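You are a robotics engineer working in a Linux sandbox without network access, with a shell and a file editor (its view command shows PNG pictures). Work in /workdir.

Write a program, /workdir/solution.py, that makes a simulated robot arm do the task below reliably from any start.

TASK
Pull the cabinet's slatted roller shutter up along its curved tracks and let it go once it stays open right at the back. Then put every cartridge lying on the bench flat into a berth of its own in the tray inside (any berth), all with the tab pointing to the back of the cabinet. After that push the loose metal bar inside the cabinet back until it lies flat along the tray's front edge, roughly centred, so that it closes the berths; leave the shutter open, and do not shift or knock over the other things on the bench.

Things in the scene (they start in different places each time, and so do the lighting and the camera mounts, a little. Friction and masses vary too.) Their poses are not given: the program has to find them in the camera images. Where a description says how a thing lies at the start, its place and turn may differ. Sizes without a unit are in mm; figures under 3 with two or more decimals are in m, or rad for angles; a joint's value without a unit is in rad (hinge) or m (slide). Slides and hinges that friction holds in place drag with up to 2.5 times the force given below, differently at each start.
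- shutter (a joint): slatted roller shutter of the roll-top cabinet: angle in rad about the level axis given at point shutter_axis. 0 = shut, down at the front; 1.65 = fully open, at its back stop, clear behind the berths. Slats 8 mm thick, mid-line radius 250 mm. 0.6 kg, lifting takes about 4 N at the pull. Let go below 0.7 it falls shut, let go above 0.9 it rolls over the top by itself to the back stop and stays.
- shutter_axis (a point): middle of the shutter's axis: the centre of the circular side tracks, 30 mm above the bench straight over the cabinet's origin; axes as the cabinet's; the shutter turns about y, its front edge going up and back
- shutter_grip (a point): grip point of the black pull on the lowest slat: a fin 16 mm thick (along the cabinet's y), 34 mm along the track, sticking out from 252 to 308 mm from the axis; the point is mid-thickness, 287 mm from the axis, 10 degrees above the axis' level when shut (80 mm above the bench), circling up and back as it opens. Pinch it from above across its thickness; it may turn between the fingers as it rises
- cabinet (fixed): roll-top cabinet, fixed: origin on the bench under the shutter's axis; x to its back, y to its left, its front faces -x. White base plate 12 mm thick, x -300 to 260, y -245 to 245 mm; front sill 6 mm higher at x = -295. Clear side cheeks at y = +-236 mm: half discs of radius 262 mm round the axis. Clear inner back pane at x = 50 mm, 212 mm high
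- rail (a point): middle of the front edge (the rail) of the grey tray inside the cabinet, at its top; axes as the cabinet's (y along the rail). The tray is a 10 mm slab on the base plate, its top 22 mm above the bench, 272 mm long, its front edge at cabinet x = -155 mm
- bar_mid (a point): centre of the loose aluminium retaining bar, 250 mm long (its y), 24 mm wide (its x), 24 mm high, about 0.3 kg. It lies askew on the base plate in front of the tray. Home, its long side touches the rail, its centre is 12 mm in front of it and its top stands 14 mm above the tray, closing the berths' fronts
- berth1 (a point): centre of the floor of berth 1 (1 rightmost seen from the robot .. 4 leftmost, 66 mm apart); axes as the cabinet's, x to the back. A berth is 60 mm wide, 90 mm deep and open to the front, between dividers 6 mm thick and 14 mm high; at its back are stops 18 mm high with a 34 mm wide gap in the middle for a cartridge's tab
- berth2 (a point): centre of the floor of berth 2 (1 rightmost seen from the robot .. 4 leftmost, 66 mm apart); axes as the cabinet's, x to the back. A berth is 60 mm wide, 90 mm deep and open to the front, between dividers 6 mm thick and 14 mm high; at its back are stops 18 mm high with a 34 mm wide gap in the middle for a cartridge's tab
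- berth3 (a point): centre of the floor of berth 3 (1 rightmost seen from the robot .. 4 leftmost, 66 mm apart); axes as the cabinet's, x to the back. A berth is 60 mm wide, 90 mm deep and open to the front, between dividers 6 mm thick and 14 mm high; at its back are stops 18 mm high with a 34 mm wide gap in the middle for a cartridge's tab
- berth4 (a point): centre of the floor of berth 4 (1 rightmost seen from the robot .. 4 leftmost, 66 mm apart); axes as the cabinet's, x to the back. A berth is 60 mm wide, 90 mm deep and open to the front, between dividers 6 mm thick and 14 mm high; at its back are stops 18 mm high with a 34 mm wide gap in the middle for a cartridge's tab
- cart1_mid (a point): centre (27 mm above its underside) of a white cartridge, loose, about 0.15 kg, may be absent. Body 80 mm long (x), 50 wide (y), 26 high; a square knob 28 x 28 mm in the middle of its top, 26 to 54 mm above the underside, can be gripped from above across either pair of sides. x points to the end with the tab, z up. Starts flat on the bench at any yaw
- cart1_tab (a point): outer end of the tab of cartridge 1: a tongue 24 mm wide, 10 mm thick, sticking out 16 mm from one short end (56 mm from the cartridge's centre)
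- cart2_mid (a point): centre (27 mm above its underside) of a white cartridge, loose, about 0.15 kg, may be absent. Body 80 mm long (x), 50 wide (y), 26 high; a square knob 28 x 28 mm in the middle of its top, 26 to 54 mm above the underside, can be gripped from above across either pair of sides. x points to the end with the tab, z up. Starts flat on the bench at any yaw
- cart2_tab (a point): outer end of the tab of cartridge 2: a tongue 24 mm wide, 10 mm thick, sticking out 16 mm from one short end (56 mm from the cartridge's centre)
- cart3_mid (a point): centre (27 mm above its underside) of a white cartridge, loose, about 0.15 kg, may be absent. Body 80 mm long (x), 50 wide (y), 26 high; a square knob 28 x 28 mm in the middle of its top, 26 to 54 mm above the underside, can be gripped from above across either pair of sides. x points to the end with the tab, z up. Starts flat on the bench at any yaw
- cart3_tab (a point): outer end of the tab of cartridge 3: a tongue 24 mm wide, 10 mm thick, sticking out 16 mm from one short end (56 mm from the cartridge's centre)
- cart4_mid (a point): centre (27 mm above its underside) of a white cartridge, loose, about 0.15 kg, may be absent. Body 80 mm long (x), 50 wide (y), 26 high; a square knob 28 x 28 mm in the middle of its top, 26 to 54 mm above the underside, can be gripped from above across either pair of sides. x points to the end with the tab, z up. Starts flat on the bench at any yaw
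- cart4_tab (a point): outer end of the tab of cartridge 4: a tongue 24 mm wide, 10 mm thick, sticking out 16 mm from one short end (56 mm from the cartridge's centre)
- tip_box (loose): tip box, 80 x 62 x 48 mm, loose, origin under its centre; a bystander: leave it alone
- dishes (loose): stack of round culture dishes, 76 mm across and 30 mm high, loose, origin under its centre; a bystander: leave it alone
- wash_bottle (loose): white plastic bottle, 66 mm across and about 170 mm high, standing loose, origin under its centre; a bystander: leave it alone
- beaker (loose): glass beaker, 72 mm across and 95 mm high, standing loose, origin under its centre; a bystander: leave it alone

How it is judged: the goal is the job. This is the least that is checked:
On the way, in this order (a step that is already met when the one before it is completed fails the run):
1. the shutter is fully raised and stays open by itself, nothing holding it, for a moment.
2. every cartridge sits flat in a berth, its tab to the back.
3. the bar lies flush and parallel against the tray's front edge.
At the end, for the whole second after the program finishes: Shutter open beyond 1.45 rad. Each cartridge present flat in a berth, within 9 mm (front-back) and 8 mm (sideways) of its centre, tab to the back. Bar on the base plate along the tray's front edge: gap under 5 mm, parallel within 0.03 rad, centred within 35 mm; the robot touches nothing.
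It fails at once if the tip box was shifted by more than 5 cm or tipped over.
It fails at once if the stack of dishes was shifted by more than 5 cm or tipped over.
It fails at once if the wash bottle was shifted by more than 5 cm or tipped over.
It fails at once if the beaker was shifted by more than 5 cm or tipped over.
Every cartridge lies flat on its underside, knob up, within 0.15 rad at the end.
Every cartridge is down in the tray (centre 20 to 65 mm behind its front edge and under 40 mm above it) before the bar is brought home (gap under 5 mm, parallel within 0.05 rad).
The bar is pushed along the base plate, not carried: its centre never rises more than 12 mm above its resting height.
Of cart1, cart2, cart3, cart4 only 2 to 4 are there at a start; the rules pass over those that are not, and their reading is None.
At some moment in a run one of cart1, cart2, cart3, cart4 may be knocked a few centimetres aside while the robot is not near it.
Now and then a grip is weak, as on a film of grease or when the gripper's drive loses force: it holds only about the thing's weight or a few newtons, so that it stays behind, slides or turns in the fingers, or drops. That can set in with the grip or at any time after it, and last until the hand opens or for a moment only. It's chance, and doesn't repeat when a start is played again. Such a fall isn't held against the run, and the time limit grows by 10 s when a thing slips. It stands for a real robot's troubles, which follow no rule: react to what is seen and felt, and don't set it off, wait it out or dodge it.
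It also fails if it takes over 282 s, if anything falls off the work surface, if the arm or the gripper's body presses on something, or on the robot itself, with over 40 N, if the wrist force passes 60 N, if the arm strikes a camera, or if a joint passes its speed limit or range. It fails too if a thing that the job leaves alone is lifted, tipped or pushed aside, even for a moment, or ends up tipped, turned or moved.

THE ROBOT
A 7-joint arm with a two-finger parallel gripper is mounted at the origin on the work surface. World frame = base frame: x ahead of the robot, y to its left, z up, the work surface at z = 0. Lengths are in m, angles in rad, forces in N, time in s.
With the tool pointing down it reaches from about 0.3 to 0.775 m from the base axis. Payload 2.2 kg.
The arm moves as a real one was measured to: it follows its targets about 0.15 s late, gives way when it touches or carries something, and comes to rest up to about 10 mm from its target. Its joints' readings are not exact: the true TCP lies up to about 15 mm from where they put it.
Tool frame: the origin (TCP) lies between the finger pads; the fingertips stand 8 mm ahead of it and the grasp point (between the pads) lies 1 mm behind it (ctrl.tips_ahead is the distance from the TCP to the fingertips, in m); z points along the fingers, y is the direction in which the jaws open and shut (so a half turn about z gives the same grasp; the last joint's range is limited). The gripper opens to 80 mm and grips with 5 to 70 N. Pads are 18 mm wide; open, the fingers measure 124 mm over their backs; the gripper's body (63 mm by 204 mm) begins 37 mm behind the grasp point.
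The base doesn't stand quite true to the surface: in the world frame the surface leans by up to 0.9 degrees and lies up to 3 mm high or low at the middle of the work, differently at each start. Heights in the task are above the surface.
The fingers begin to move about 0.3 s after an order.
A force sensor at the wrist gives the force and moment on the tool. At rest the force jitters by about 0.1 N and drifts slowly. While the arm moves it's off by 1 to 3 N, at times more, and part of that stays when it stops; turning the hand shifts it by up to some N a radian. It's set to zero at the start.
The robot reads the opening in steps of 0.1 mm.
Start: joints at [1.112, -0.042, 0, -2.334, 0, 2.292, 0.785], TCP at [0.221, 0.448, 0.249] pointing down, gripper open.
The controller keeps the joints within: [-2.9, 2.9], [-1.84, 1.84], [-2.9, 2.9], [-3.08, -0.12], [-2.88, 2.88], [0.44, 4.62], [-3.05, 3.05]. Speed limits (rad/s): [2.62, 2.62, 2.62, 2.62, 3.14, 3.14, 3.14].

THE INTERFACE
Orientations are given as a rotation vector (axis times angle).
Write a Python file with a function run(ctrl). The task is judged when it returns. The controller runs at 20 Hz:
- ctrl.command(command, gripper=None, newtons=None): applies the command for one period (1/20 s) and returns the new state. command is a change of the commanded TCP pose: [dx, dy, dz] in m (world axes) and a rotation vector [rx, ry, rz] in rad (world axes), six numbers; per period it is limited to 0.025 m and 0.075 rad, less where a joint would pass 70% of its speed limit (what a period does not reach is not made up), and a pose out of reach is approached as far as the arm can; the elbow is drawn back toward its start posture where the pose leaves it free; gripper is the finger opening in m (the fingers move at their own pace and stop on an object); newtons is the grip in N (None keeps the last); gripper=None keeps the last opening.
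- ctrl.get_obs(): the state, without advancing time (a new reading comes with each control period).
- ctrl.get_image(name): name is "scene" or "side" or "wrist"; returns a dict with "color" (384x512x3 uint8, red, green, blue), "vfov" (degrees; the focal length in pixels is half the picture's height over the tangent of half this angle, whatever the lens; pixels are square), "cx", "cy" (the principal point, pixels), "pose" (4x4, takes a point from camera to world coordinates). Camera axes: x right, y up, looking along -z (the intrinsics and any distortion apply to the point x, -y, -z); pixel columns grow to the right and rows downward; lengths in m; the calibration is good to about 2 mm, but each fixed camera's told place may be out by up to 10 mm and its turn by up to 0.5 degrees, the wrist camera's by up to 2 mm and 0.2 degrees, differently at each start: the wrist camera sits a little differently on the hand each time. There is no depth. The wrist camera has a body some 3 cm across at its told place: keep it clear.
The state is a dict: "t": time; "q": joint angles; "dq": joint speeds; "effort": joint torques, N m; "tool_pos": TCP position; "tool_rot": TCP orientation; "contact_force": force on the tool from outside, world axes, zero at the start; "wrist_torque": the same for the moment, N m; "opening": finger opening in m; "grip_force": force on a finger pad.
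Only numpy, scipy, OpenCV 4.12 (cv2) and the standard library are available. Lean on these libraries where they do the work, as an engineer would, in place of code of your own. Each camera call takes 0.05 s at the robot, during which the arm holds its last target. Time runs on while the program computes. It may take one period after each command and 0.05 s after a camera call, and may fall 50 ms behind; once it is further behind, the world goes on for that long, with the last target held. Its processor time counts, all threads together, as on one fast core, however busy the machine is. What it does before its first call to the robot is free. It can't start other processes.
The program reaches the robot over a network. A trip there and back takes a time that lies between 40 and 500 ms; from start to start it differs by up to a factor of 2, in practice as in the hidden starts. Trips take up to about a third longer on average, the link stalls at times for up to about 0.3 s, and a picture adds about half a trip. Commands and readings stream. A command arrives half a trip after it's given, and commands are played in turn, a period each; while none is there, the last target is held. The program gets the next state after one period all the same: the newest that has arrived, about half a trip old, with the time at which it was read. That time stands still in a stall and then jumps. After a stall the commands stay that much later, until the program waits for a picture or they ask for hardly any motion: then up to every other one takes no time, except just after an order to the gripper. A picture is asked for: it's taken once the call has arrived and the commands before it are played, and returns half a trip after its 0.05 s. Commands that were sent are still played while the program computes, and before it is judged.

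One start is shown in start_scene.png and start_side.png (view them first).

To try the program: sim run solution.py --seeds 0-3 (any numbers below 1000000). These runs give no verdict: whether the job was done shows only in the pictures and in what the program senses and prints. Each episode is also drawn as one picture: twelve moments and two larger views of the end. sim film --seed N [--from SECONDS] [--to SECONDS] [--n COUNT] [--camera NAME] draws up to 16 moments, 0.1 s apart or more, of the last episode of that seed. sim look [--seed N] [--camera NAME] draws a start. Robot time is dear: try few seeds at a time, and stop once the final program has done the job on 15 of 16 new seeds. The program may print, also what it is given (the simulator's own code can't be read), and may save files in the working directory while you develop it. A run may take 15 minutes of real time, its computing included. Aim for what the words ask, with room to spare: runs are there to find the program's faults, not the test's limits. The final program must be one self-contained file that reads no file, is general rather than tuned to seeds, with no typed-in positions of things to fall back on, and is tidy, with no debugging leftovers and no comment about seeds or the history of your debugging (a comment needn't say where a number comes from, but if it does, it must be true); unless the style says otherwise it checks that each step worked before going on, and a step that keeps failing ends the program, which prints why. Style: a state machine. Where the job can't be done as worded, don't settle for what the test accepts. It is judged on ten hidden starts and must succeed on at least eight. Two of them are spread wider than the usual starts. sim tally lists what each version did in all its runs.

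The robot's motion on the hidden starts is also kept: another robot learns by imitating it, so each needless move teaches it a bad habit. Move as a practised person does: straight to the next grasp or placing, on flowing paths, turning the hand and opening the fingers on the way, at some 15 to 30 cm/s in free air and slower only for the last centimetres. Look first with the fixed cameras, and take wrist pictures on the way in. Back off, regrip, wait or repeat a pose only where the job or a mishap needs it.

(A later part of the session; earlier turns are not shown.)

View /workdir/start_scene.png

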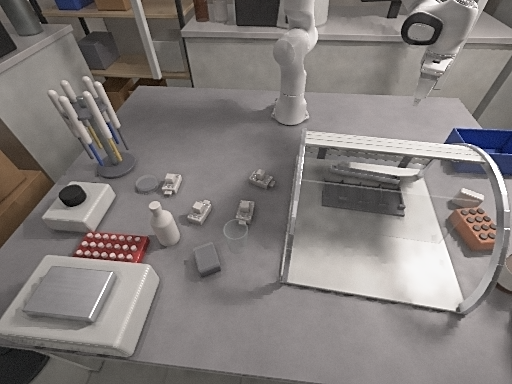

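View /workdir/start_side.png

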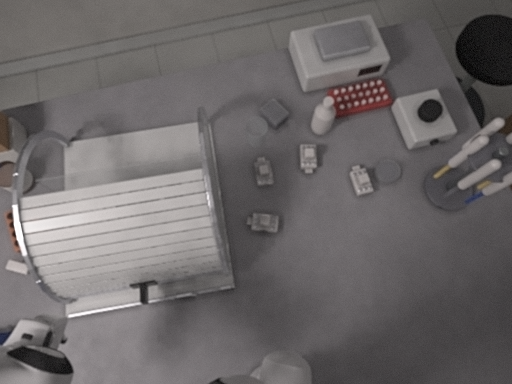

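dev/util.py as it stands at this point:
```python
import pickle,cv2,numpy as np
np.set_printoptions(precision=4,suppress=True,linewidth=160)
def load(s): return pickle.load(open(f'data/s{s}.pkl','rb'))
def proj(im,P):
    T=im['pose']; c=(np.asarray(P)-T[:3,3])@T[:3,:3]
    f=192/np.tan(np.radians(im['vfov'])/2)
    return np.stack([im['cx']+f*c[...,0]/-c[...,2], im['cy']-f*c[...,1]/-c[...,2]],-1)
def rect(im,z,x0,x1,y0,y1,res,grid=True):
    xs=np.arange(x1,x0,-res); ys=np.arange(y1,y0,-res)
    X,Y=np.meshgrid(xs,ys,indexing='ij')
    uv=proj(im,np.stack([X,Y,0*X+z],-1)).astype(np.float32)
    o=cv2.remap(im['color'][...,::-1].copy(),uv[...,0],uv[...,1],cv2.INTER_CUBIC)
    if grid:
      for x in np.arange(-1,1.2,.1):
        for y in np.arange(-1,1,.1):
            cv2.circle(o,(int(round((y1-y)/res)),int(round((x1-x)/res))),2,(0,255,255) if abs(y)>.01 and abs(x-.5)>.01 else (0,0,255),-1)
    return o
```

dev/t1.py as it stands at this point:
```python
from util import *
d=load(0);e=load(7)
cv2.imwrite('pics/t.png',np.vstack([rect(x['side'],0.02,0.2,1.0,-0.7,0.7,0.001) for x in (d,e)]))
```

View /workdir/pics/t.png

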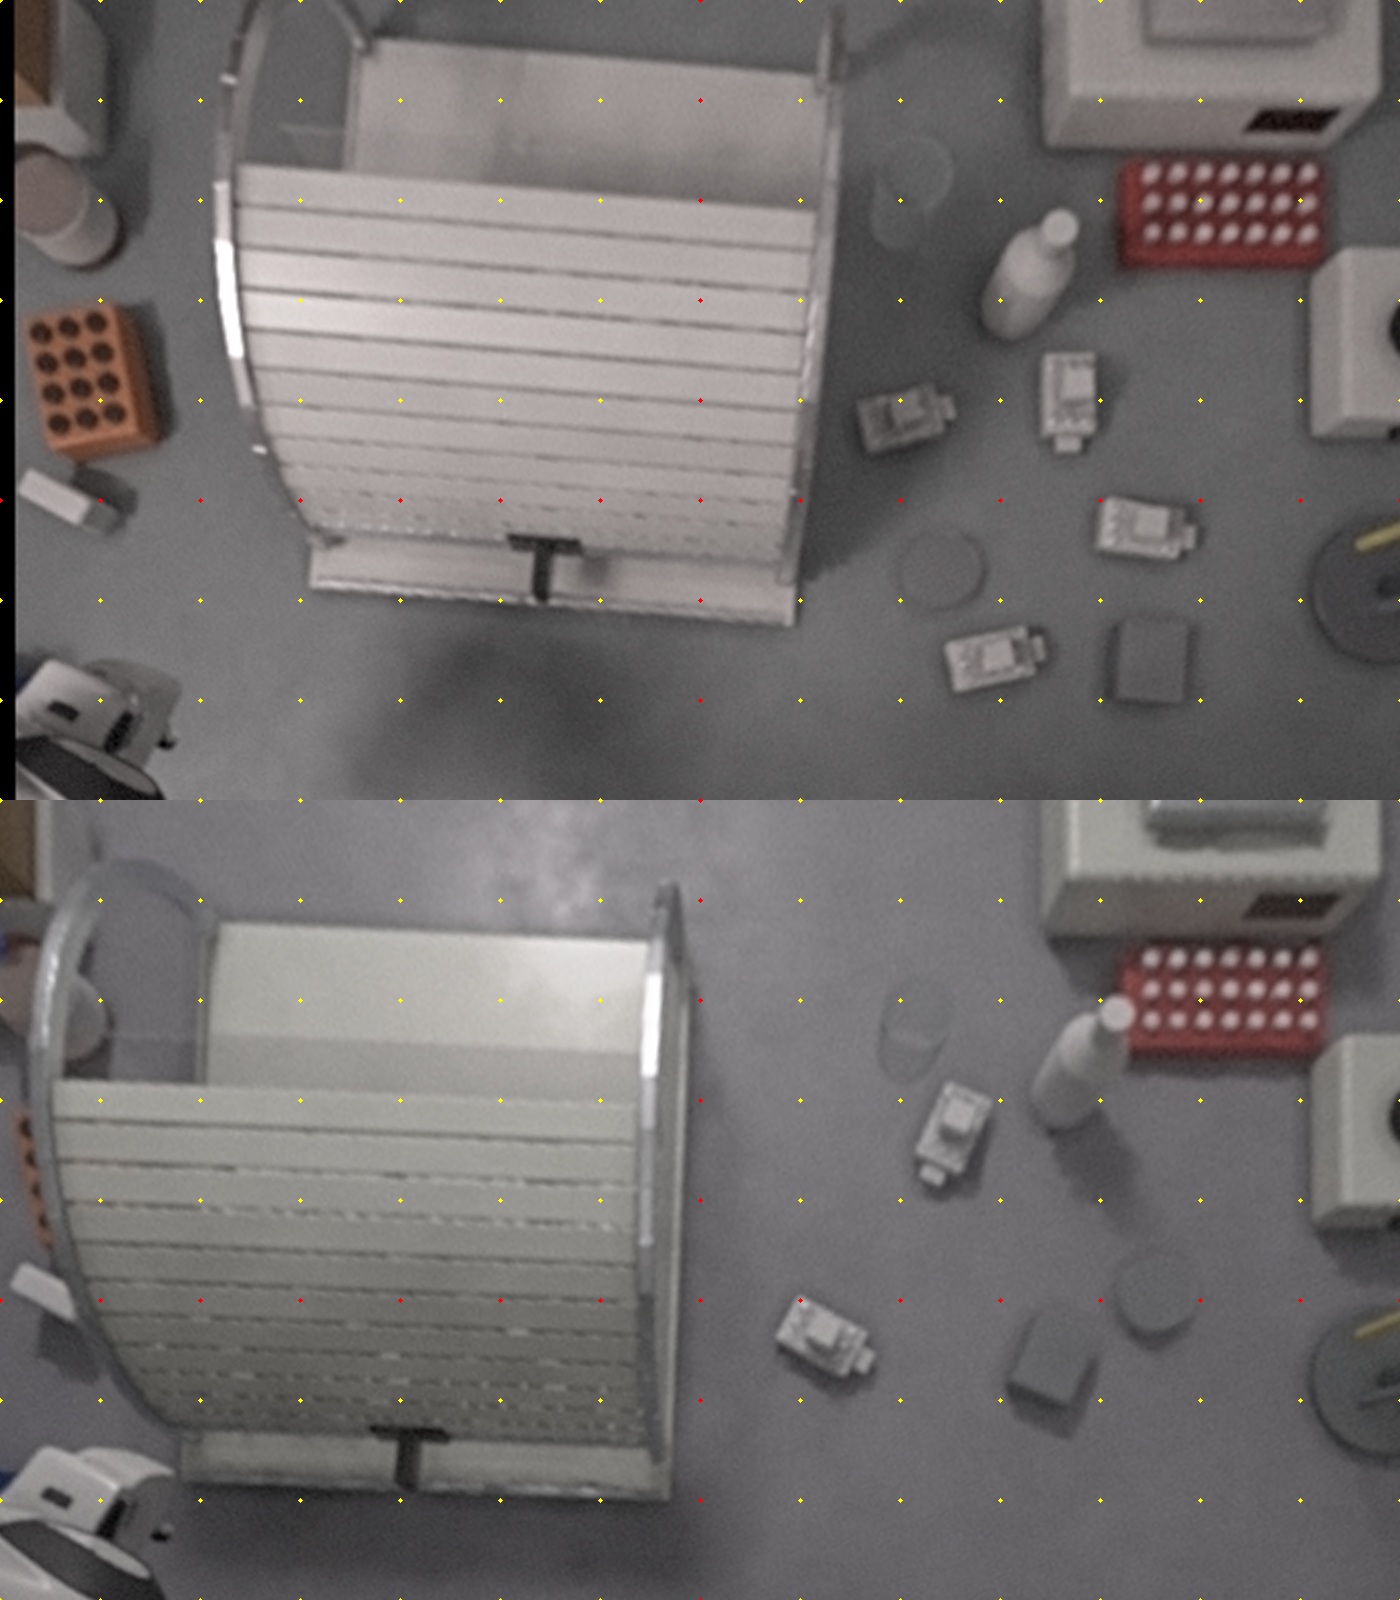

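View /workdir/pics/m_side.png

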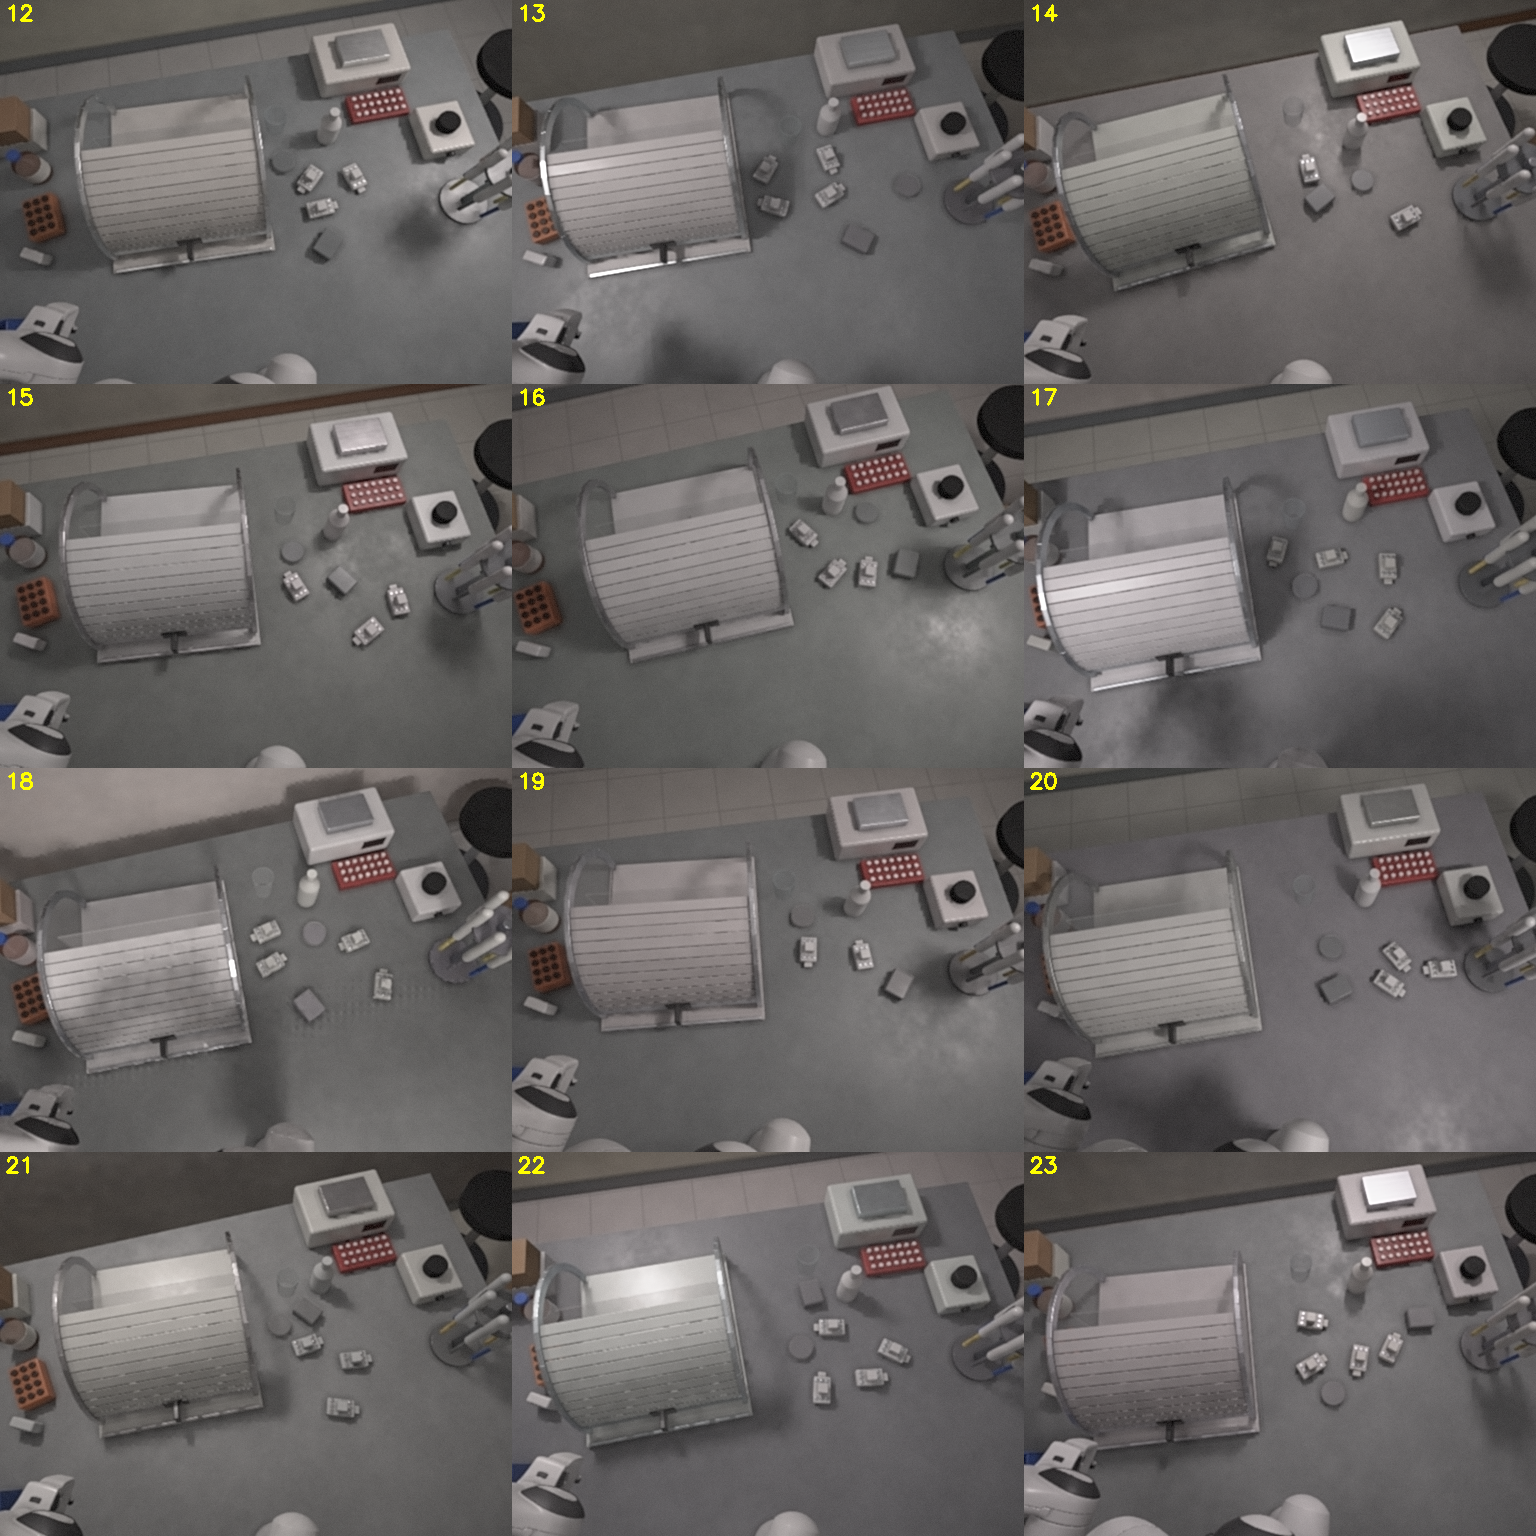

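```bash
cd /workdir; cat > dev/t1.py <<'E'
from util import *
o=[]
for s,(u,v) in ((0,(183,250)),(7,(148,278)),(13,(152,250)),(21,(178,257))):
    im=load(s)['side']['color'][...,::-1]
    o.append(cv2.resize(im[v-30:v+35,u-100:u+100],None,fx=6,fy=6,interpolation=cv2.INTER_CUBIC))
cv2.imwrite('pics/t.png',np.vstack(o))
o=[]
for s in (0,3,4,8):
    im=load(s)['scene']['color'][...,::-1]
    o.append(cv2.resize(im[130:360,130:512],None,fx=2.2,fy=2.2,interpolation=cv2.INTER_CUBIC))
cv2.imwrite('pics/t2.png',np.vstack([np.hstack(o[:2]),np.hstack(o[2:])]))
E
python3 dev/t1.py
```

View /workdir/pics/t.png

View /workdir/pics/t2.png

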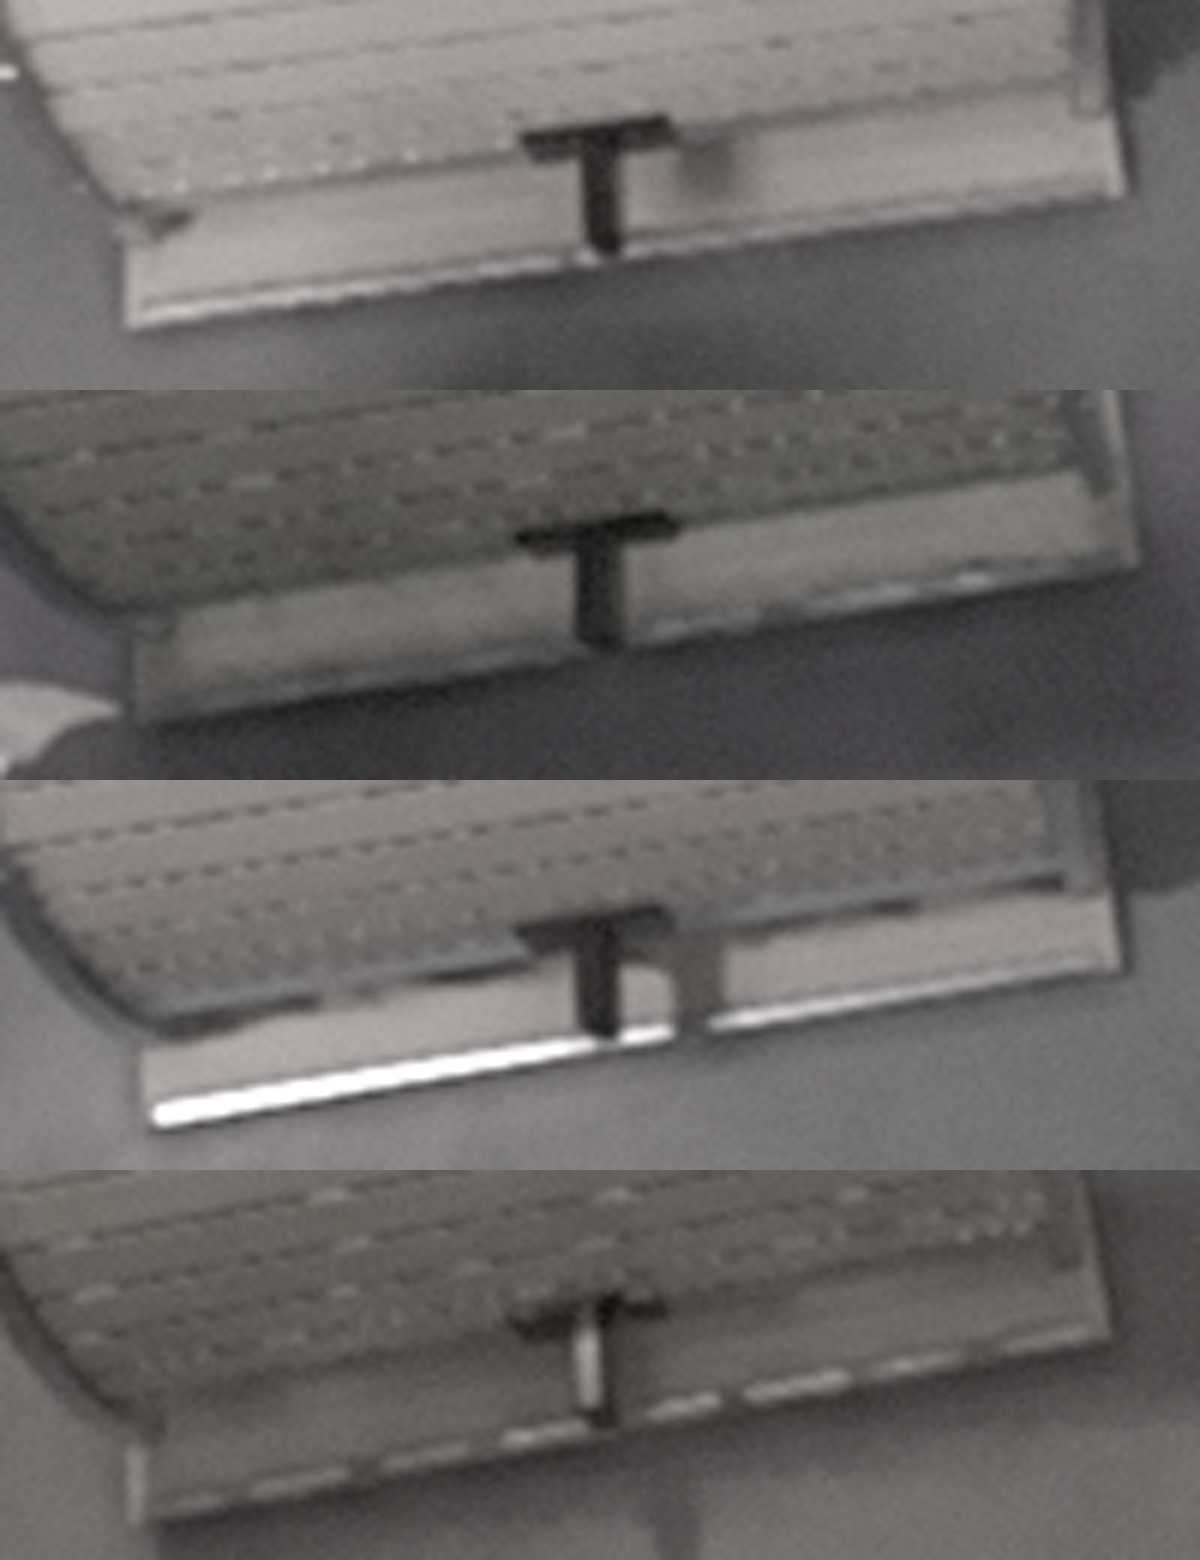

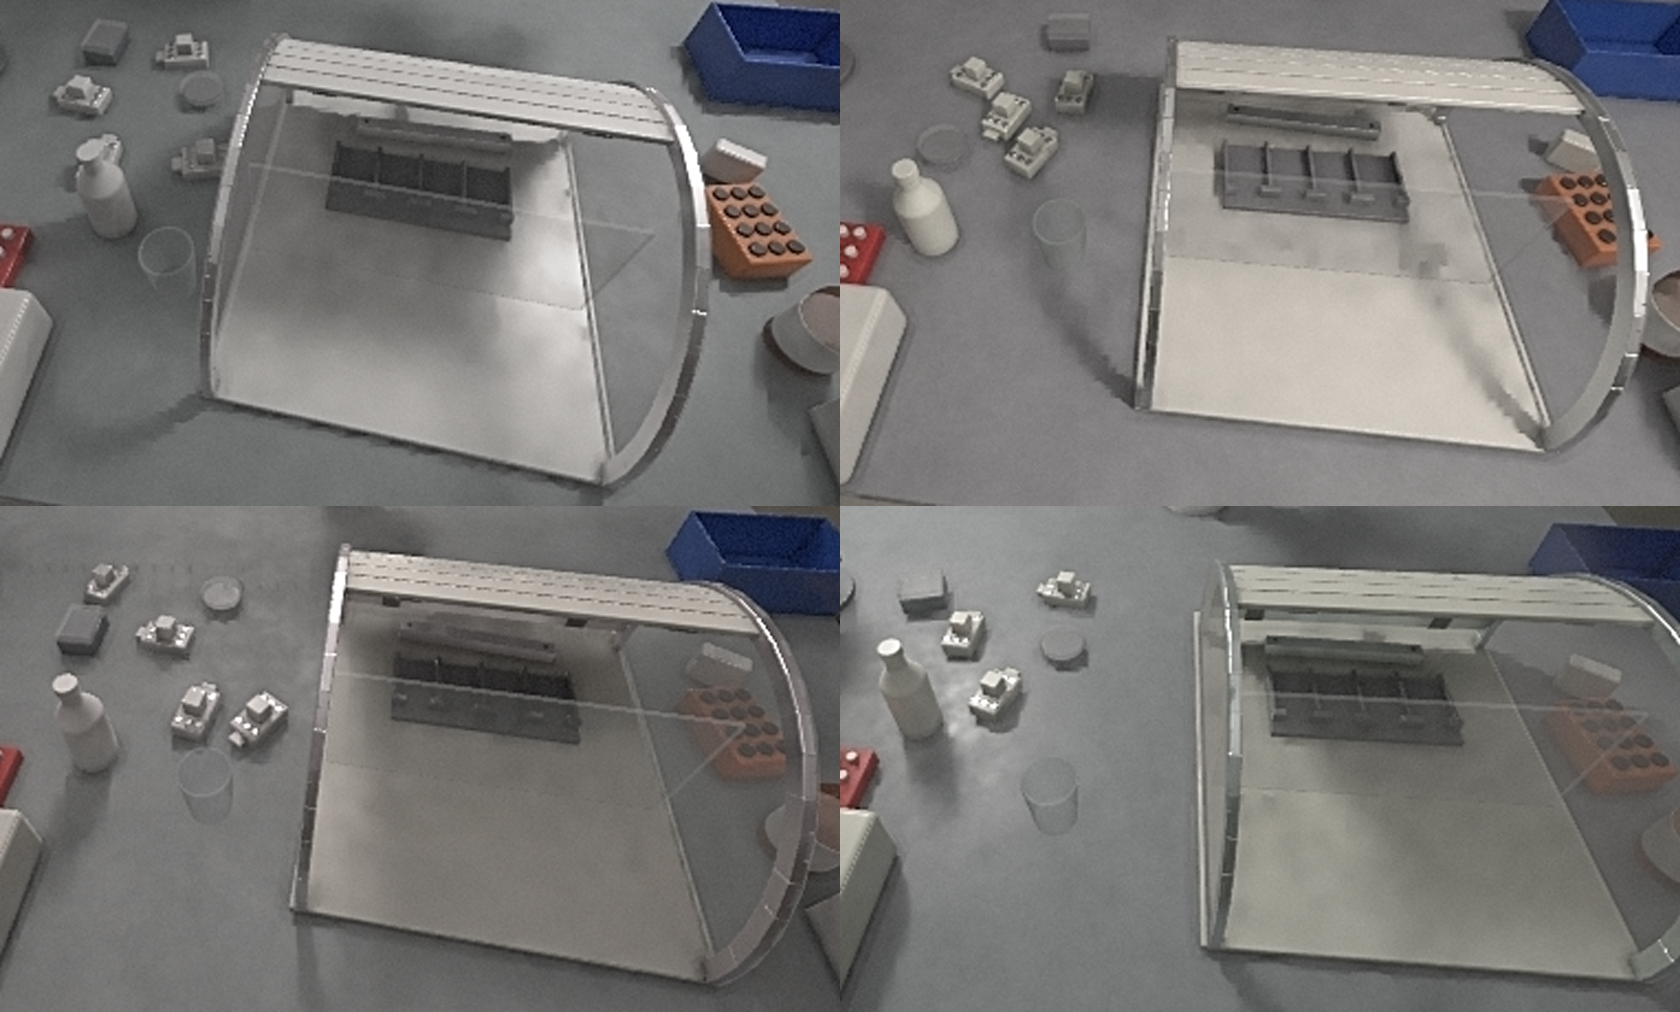

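```bash
cd /workdir; cat > dev/vis.py <<'E'
import math
import cv2
import numpy as np
from scipy.spatial.transform import Rotation

cv2.setNumThreads(1)


def wrap(angle):
    return (angle + np.pi) % (2 * np.pi) - np.pi


def rot_z(yaw):
    c, s = math.cos(yaw), math.sin(yaw)
    return np.array([[c, -s, 0], [s, c, 0], [0, 0, 1]])


def to_world(pose, points):
    return np.asarray(points, float) @ rot_z(pose[3]).T + pose[:3]


def to_local(pose, points):
    return (np.asarray(points, float) - pose[:3]) @ rot_z(pose[3])


class Outline:
    """Points on a thing's level edges. A row of `segments` is (x0, y0, x1, y1, z, count, side):
    side is 1 if the picture is brighter left of the segment, -1 if right, 0 if either."""

    def __init__(self, segments):
        points, normals, signed, part = [], [], [], []
        for index, (x0, y0, x1, y1, z, count, side) in enumerate(segments):
            normal = np.array([y0 - y1, x1 - x0, 0.0]) * (side or 1)
            for s in (np.arange(count) + 0.5) / count:
                points.append([x0 + s * (x1 - x0), y0 + s * (y1 - y0), z])
                normals.append(normal / np.linalg.norm(normal))
                signed.append(side != 0)
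                part.append(index)
        self.points = np.array(points) / 1000
        self.normals = np.array(normals)
        self.signed = np.array(signed)
        self.part = np.array(part)


class View:
    def __init__(self, image):
        self.color = image["color"]
        self.grey = np.log(cv2.cvtColor(self.color, cv2.COLOR_RGB2GRAY).astype(np.float32) + 12)
        pose = np.asarray(image["pose"], float)
        self.axes, self.eye = pose[:3, :3], pose[:3, 3]
        self.focal = self.grey.shape[0] / 2 / math.tan(math.radians(image["vfov"]) / 2)
        self.centre = np.array([image["cx"], image["cy"]])

    def project(self, points):
        c = (points - self.eye) @ self.axes
        return self.centre + self.focal * c[..., :2] * (1, -1) / np.maximum(-c[..., 2:], 1e-3)

    def plan(self, picture, corner, shape, step, z):
        """The picture as laid on the level plane z: rows along x, columns along y."""
        lens = np.array([[self.focal, 0, -self.centre[0]], [0, -self.focal, -self.centre[1]], [0, 0, -1]])
        grid = np.array([[0, step, corner[0] - self.eye[0]], [step, 0, corner[1] - self.eye[1]], [0, 0, z - self.eye[2]]])
        return cv2.warpPerspective(picture, lens @ self.axes.T @ grid, (shape[1], shape[0]),
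                                   flags=cv2.INTER_LINEAR | cv2.WARP_INVERSE_MAP, borderMode=cv2.BORDER_CONSTANT, borderValue=float('nan'))

    def search(self, outline, low, high, z, yaws, step, contrast=0.03):
        low = np.asarray(low, float)
        size = np.ceil((np.asarray(high) - low) / step).astype(int) + 1
        pad = int(np.linalg.norm(outline.points[:, :2], axis=1).max() / step) + 2
        middle = np.append((low + high) / 2, z)
        pixels = step * self.focal / np.linalg.norm(middle - self.eye)
        smooth = cv2.GaussianBlur(self.grey, (0, 0), max(0.5 * pixels, 0.3))
        slopes = {}
        for level in np.unique(outline.points[:, 2]):
            flat = self.plan(smooth, low - pad * step, size + 2 * pad, step, z + level)
            gx, gy = cv2.Sobel(flat, -1, 0, 1, scale=1 / 8), cv2.Sobel(flat, -1, 1, 0, scale=1 / 8)
            cv2.patchNaNs(gx, 0); cv2.patchNaNs(gy, 0)
            norm = np.sqrt(gx * gx + gy * gy + np.float32(contrast ** 2))
            slopes[level] = gx / norm, gy / norm
        scores = np.zeros((len(yaws), *size), np.float32)
        for total, yaw in zip(scores, yaws):
            cells = (np.rint(outline.points @ rot_z(yaw).T / step).astype(int) + pad).tolist()
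            normals = outline.normals @ rot_z(yaw).T
            part = -1
            for k, (i, j, _) in enumerate(cells):
                if outline.part[k] != part:
                    part = outline.part[k]
                    gx, gy = slopes[outline.points[k, 2]]
                    field = cv2.addWeighted(gx, normals[k, 0], gy, normals[k, 1], 0)
                    field *= np.abs(field) if outline.signed[k] else field
                total += field[i:i + size[0], j:j + size[1]]
        return scores / len(outline.points)

    def candidates(self, outline, low, high, z, yaws, step, count=1, apart=0.05, contrast=0.03):
        scores = self.search(outline, low, high, z, yaws, step, contrast)
        best = scores.max(axis=0)
        found = []
        for _ in range(count):
            i, j = np.unravel_index(best.argmax(), best.shape)
            found.append((np.array([low[0] + i * step, low[1] + j * step, z, yaws[scores[:, i, j].argmax()]]), float(best[i, j])))
            cv2.circle(best, (int(j), int(i)), int(apart / step), -1, -1)
        return found

    def edge_frames(self, outline, pose):
        points = to_world(pose, outline.points)
        normals = outline.normals @ rot_z(pose[3]).T
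        pixels = self.project(points)
        along = self.project(points + 1e-3 * normals[:, [1, 0, 2]] * (1, -1, 0)) - pixels
        across = along[:, ::-1] * (1, -1) / (np.linalg.norm(along, axis=1, keepdims=True) + 1e-9)
        return pixels, across

    def fit(self, outline, pose, reaches=(6, 4, 2.5, 2), z_sigma=0.02, floor=0.02):
        start, pose = np.array(pose, float), np.array(pose, float)
        smooth = cv2.GaussianBlur(self.grey, (0, 0), 0.7)
        prior = np.diag(1 / np.array([0.05, 0.05, z_sigma, 0.5]) ** 2)
        rows = np.arange(len(outline.points))
        for reach in reaches:
            pixels, across = self.edge_frames(outline, pose)
            offsets = np.arange(-reach - 1, reach + 1.01, 0.5)
            at = (pixels[:, None] + offsets[:, None] * across[:, None]).astype(np.float32)
            profile = cv2.remap(smooth, at[..., 0], at[..., 1], cv2.INTER_CUBIC, borderValue=float('nan'))
            seen = np.isfinite(profile).all(axis=1)
            slope = np.nan_to_num(profile[:, 2:] - profile[:, :-2])
            slope = np.where(outline.signed[:, None], slope, np.abs(slope))
            left, mid, right = slope[:, :-2], slope[:, 1:-1], slope[:, 2:]
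            merit = np.sqrt(np.maximum(mid, 0)) * (mid >= left) * (mid > right) * np.exp(-0.5 * (offsets[2:-2] / reach) ** 2)
            k = merit.argmax(axis=1)
            left, mid, right = left[rows, k], mid[rows, k], right[rows, k]
            shift = offsets[2:-2][k] + 0.25 * np.clip((right - left) / np.maximum(2 * mid - left - right, 1e-6), -1, 1)
            strength = seen * (merit[rows, k] > 0) * mid ** 2 / (mid ** 2 + floor ** 2)
            jacobian = np.stack([((self.project(to_world(pose + d, outline.points)) - pixels) * across).sum(axis=1) / 1e-4
                                 for d in 1e-4 * np.eye(4)], axis=1)
            change = np.zeros(4)
            for scale in np.geomspace(reach, max(0.7, reach / 4), 4):
                weight = strength / (1 + ((shift - jacobian @ change) / scale) ** 2) ** 2
                normal = jacobian.T @ (jacobian * weight[:, None]) / 4
                change = np.linalg.solve(normal + prior, jacobian.T @ (weight * shift) / 4 + prior @ (start - pose))
            pose += change
        self.last = (shift - jacobian @ change, weight, seen)
        return pose, float(weight.sum() / max(seen.sum(), len(rows) / 2))


def box(x0, x1, y0, y1, z, nx, ny, side):
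    return [(x0, y0, x1, y0, z, nx, side), (x1, y0, x1, y1, z, ny, side), (x1, y1, x0, y1, z, nx, side), (x0, y1, x0, y0, z, ny, side)]

CABINET = Outline([(-300, 240, -300, -240, 12, 20, 1), (260, -220, 260, 220, 12, 16, 1),
                   (-300, -245, -255, -245, 12, 6, 1), (-265, 245, -300, 245, 12, 5, 1),
                   (-295, -8, -255, -8, 80, 6, -1), (-255, 8, -295, 8, 95, 6, -1), (-248, -35, -248, 35, 80, 6, -1)])
CART = Outline([(-40, -25, 40, -25, 26, 10, 1), (40, 25, -40, 25, 26, 10, 1), (-40, 25, -40, -25, 26, 7, 1),
                (40, -25, 40, -13, 26, 2, 1), (40, 13, 40, 25, 26, 2, 1),
                (43, -12, 56, -12, 18, 2, 1), (56, -12, 56, 12, 18, 3, 1), (56, 12, 43, 12, 18, 2, 1)] + box(-14, 14, -14, 14, 54, 3, 3, 1))

def draw(view, outline, pose, im, k=1, col=(0,255,0)):
    px, ac = view.edge_frames(outline, pose)
    for p, a in zip(px, ac):
        p=(p+.5)*k-.5
        if abs(p).max()<5000:
            cv2.circle(im, tuple(np.rint(p).astype(int).tolist()), 1, col, -1)
E
cat > dev/t2.py <<'E'
from util import *
from vis import *
import time
ims=[]
for s in range(24):
    d=load(s); v=View(d['side']); t=time.time()
    c=v.candidates(CABINET,(0.45,-0.45),(0.95,0.5),0,np.arange(-.45,.451,.025),0.005,2,0.02)
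    p,q=v.fit(CABINET,c[0][0],(3,2,2),1e-4); t1=time.time()
    cs=v.candidates(CART,(0.15,-0.75),(0.85,0.1),0,np.arange(36)*np.pi/18,0.003,6); t2=time.time()
    print(s,p,'%.2f %.2f q%.2f'%(c[0][1],c[1][1],q),np.round([x[1] for x in cs],2),'%.2f %.2f'%(t1-t,t2-t1))
    im=v.color[...,::-1].copy(); draw(v,CABINET,p,im)
    for x,sc in cs:
        a=v.project(to_world(x,[[0,0,.03],[.07,0,.03]])).astype(int).tolist()
        cv2.arrowedLine(im,a[0],a[1],(0,0,255) if sc>.4 else (255,0,0),1)
    ims.append(im)
for k in (0,1): cv2.imwrite(f'pics/t{k}.png',np.vstack([np.hstack(ims[i:i+3]) for i in range(12*k,12*k+12,3)]))
E
python3 dev/t2.py
```

View /workdir/pics/t0.png

```text
0 [ 0.6947  0.1272 -0.     -0.0775] 0.88 0.62 q0.47 [0.88 0.87 0.85 0.81 0.51 0.48] 0.06 0.10
1 [ 0.6605  0.2417 -0.      0.0725] 0.75 0.52 q0.35 [0.85 0.84 0.84 0.53 0.51 0.49] 0.05 0.07
2 [ 0.6388  0.2446  0.     -0.0627] 0.87 0.57 q0.58 [0.89 0.83 0.81 0.54 0.48 0.47] 0.04 0.08
3 [0.6928 0.1948 0.     0.0106] 0.76 0.55 q0.61 [0.88 0.83 0.78 0.75 0.49 0.49] 0.04 0.08
4 [ 0.6779  0.2369 -0.     -0.0678] 0.78 0.48 q0.45 [0.86 0.86 0.84 0.8  0.48 0.47] 0.05 0.07
5 [ 0.6263  0.2333  0.     -0.0343] 0.91 0.72 q0.62 [0.86 0.86 0.58 0.49 0.49 0.48] 0.04 0.08
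6 [ 0.6888  0.2098  0.     -0.0249] 0.87 0.56 q0.66 [0.88 0.87 0.84 0.8  0.5  0.48] 0.04 0.07
7 [ 0.6107  0.2623  0.     -0.0398] 0.87 0.56 q0.52 [0.87 0.81 0.55 0.49 0.43 0.43] 0.04 0.07
8 [ 0.6762  0.2573 -0.      0.044 ] 0.88 0.54 q0.54 [0.82 0.78 0.78 0.5  0.45 0.43] 0.04 0.07
9 [ 0.6694  0.2544 -0.      0.0508] 0.69 0.51 q0.44 [0.88 0.85 0.84 0.76 0.56 0.48] 0.05 0.08
10 [ 0.6175  0.2488 -0.     -0.0561] 0.86 0.59 q0.60 [0.88 0.8  0.78 0.46 0.45 0.44] 0.04 0.08
11 [ 0.6002  0.2623 -0.     -0.0688] 0.84 0.65 q0.74 [0.8  0.76 0.75 0.5  0.49 0.47] 0.06 0.08
12 [ 0.6921  0.1539  0.     -0.0388] 0.84 0.63 q0.76 [0.83 0.78 0.74 0.51 0.5  0.46] 0.04 0.07
13 [ 0.7042  0.2398 -0.     -0.0322] 0.77 0.57 q0.54 [0.88 0.85 0.82 0.81 0.47 0.47] 0.04 0.10
14 [ 0.7027  0.211  -0.      0.064 ] 0.79 0.60 q0.58 [0.81 0.77 0.51 0.49 0.47 0.47] 0.04 0.07
15 [ 0.681   0.1716 -0.     -0.0756] 0.83 0.55 q0.54 [0.85 0.8  0.76 0.5  0.48 0.47] 0.05 0.09
16 [ 0.6958  0.1049  0.     -0.0166] 0.85 0.58 q0.72 [0.84 0.81 0.77 0.58 0.49 0.49] 0.04 0.08
17 [ 0.6337  0.2492  0.     -0.02  ] 0.89 0.65 q0.61 [0.88 0.83 0.82 0.79 0.58 0.5 ] 0.06 0.10
18 [ 0.6456  0.2205  0.     -0.0691] 0.88 0.63 q0.38 [0.87 0.86 0.83 0.81 0.5  0.48] 0.05 0.08
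19 [ 0.6934  0.1905  0.     -0.0664] 0.84 0.62 q0.68 [0.86 0.81 0.5  0.45 0.45 0.44] 0.05 0.09
20 [ 0.6486  0.2606 -0.      0.0101] 0.88 0.64 q0.64 [0.86 0.81 0.79 0.52 0.51 0.47] 0.05 0.08
21 [ 0.7863 -0.0572  0.      0.0035] 0.49 0.48 q0.35 [0.83 0.77 0.75 0.45 0.45 0.44] 0.05 0.07
22 [ 0.6477  0.2688 -0.      0.0226] 0.73 0.58 q0.45 [0.87 0.86 0.86 0.84 0.51 0.51] 0.04 0.07
23 [ 0.5864  0.2624 -0.     -0.0531] 0.81 0.61 q0.48 [0.85 0.84 0.8  0.79 0.5  0.49] 0.04 0.08
```

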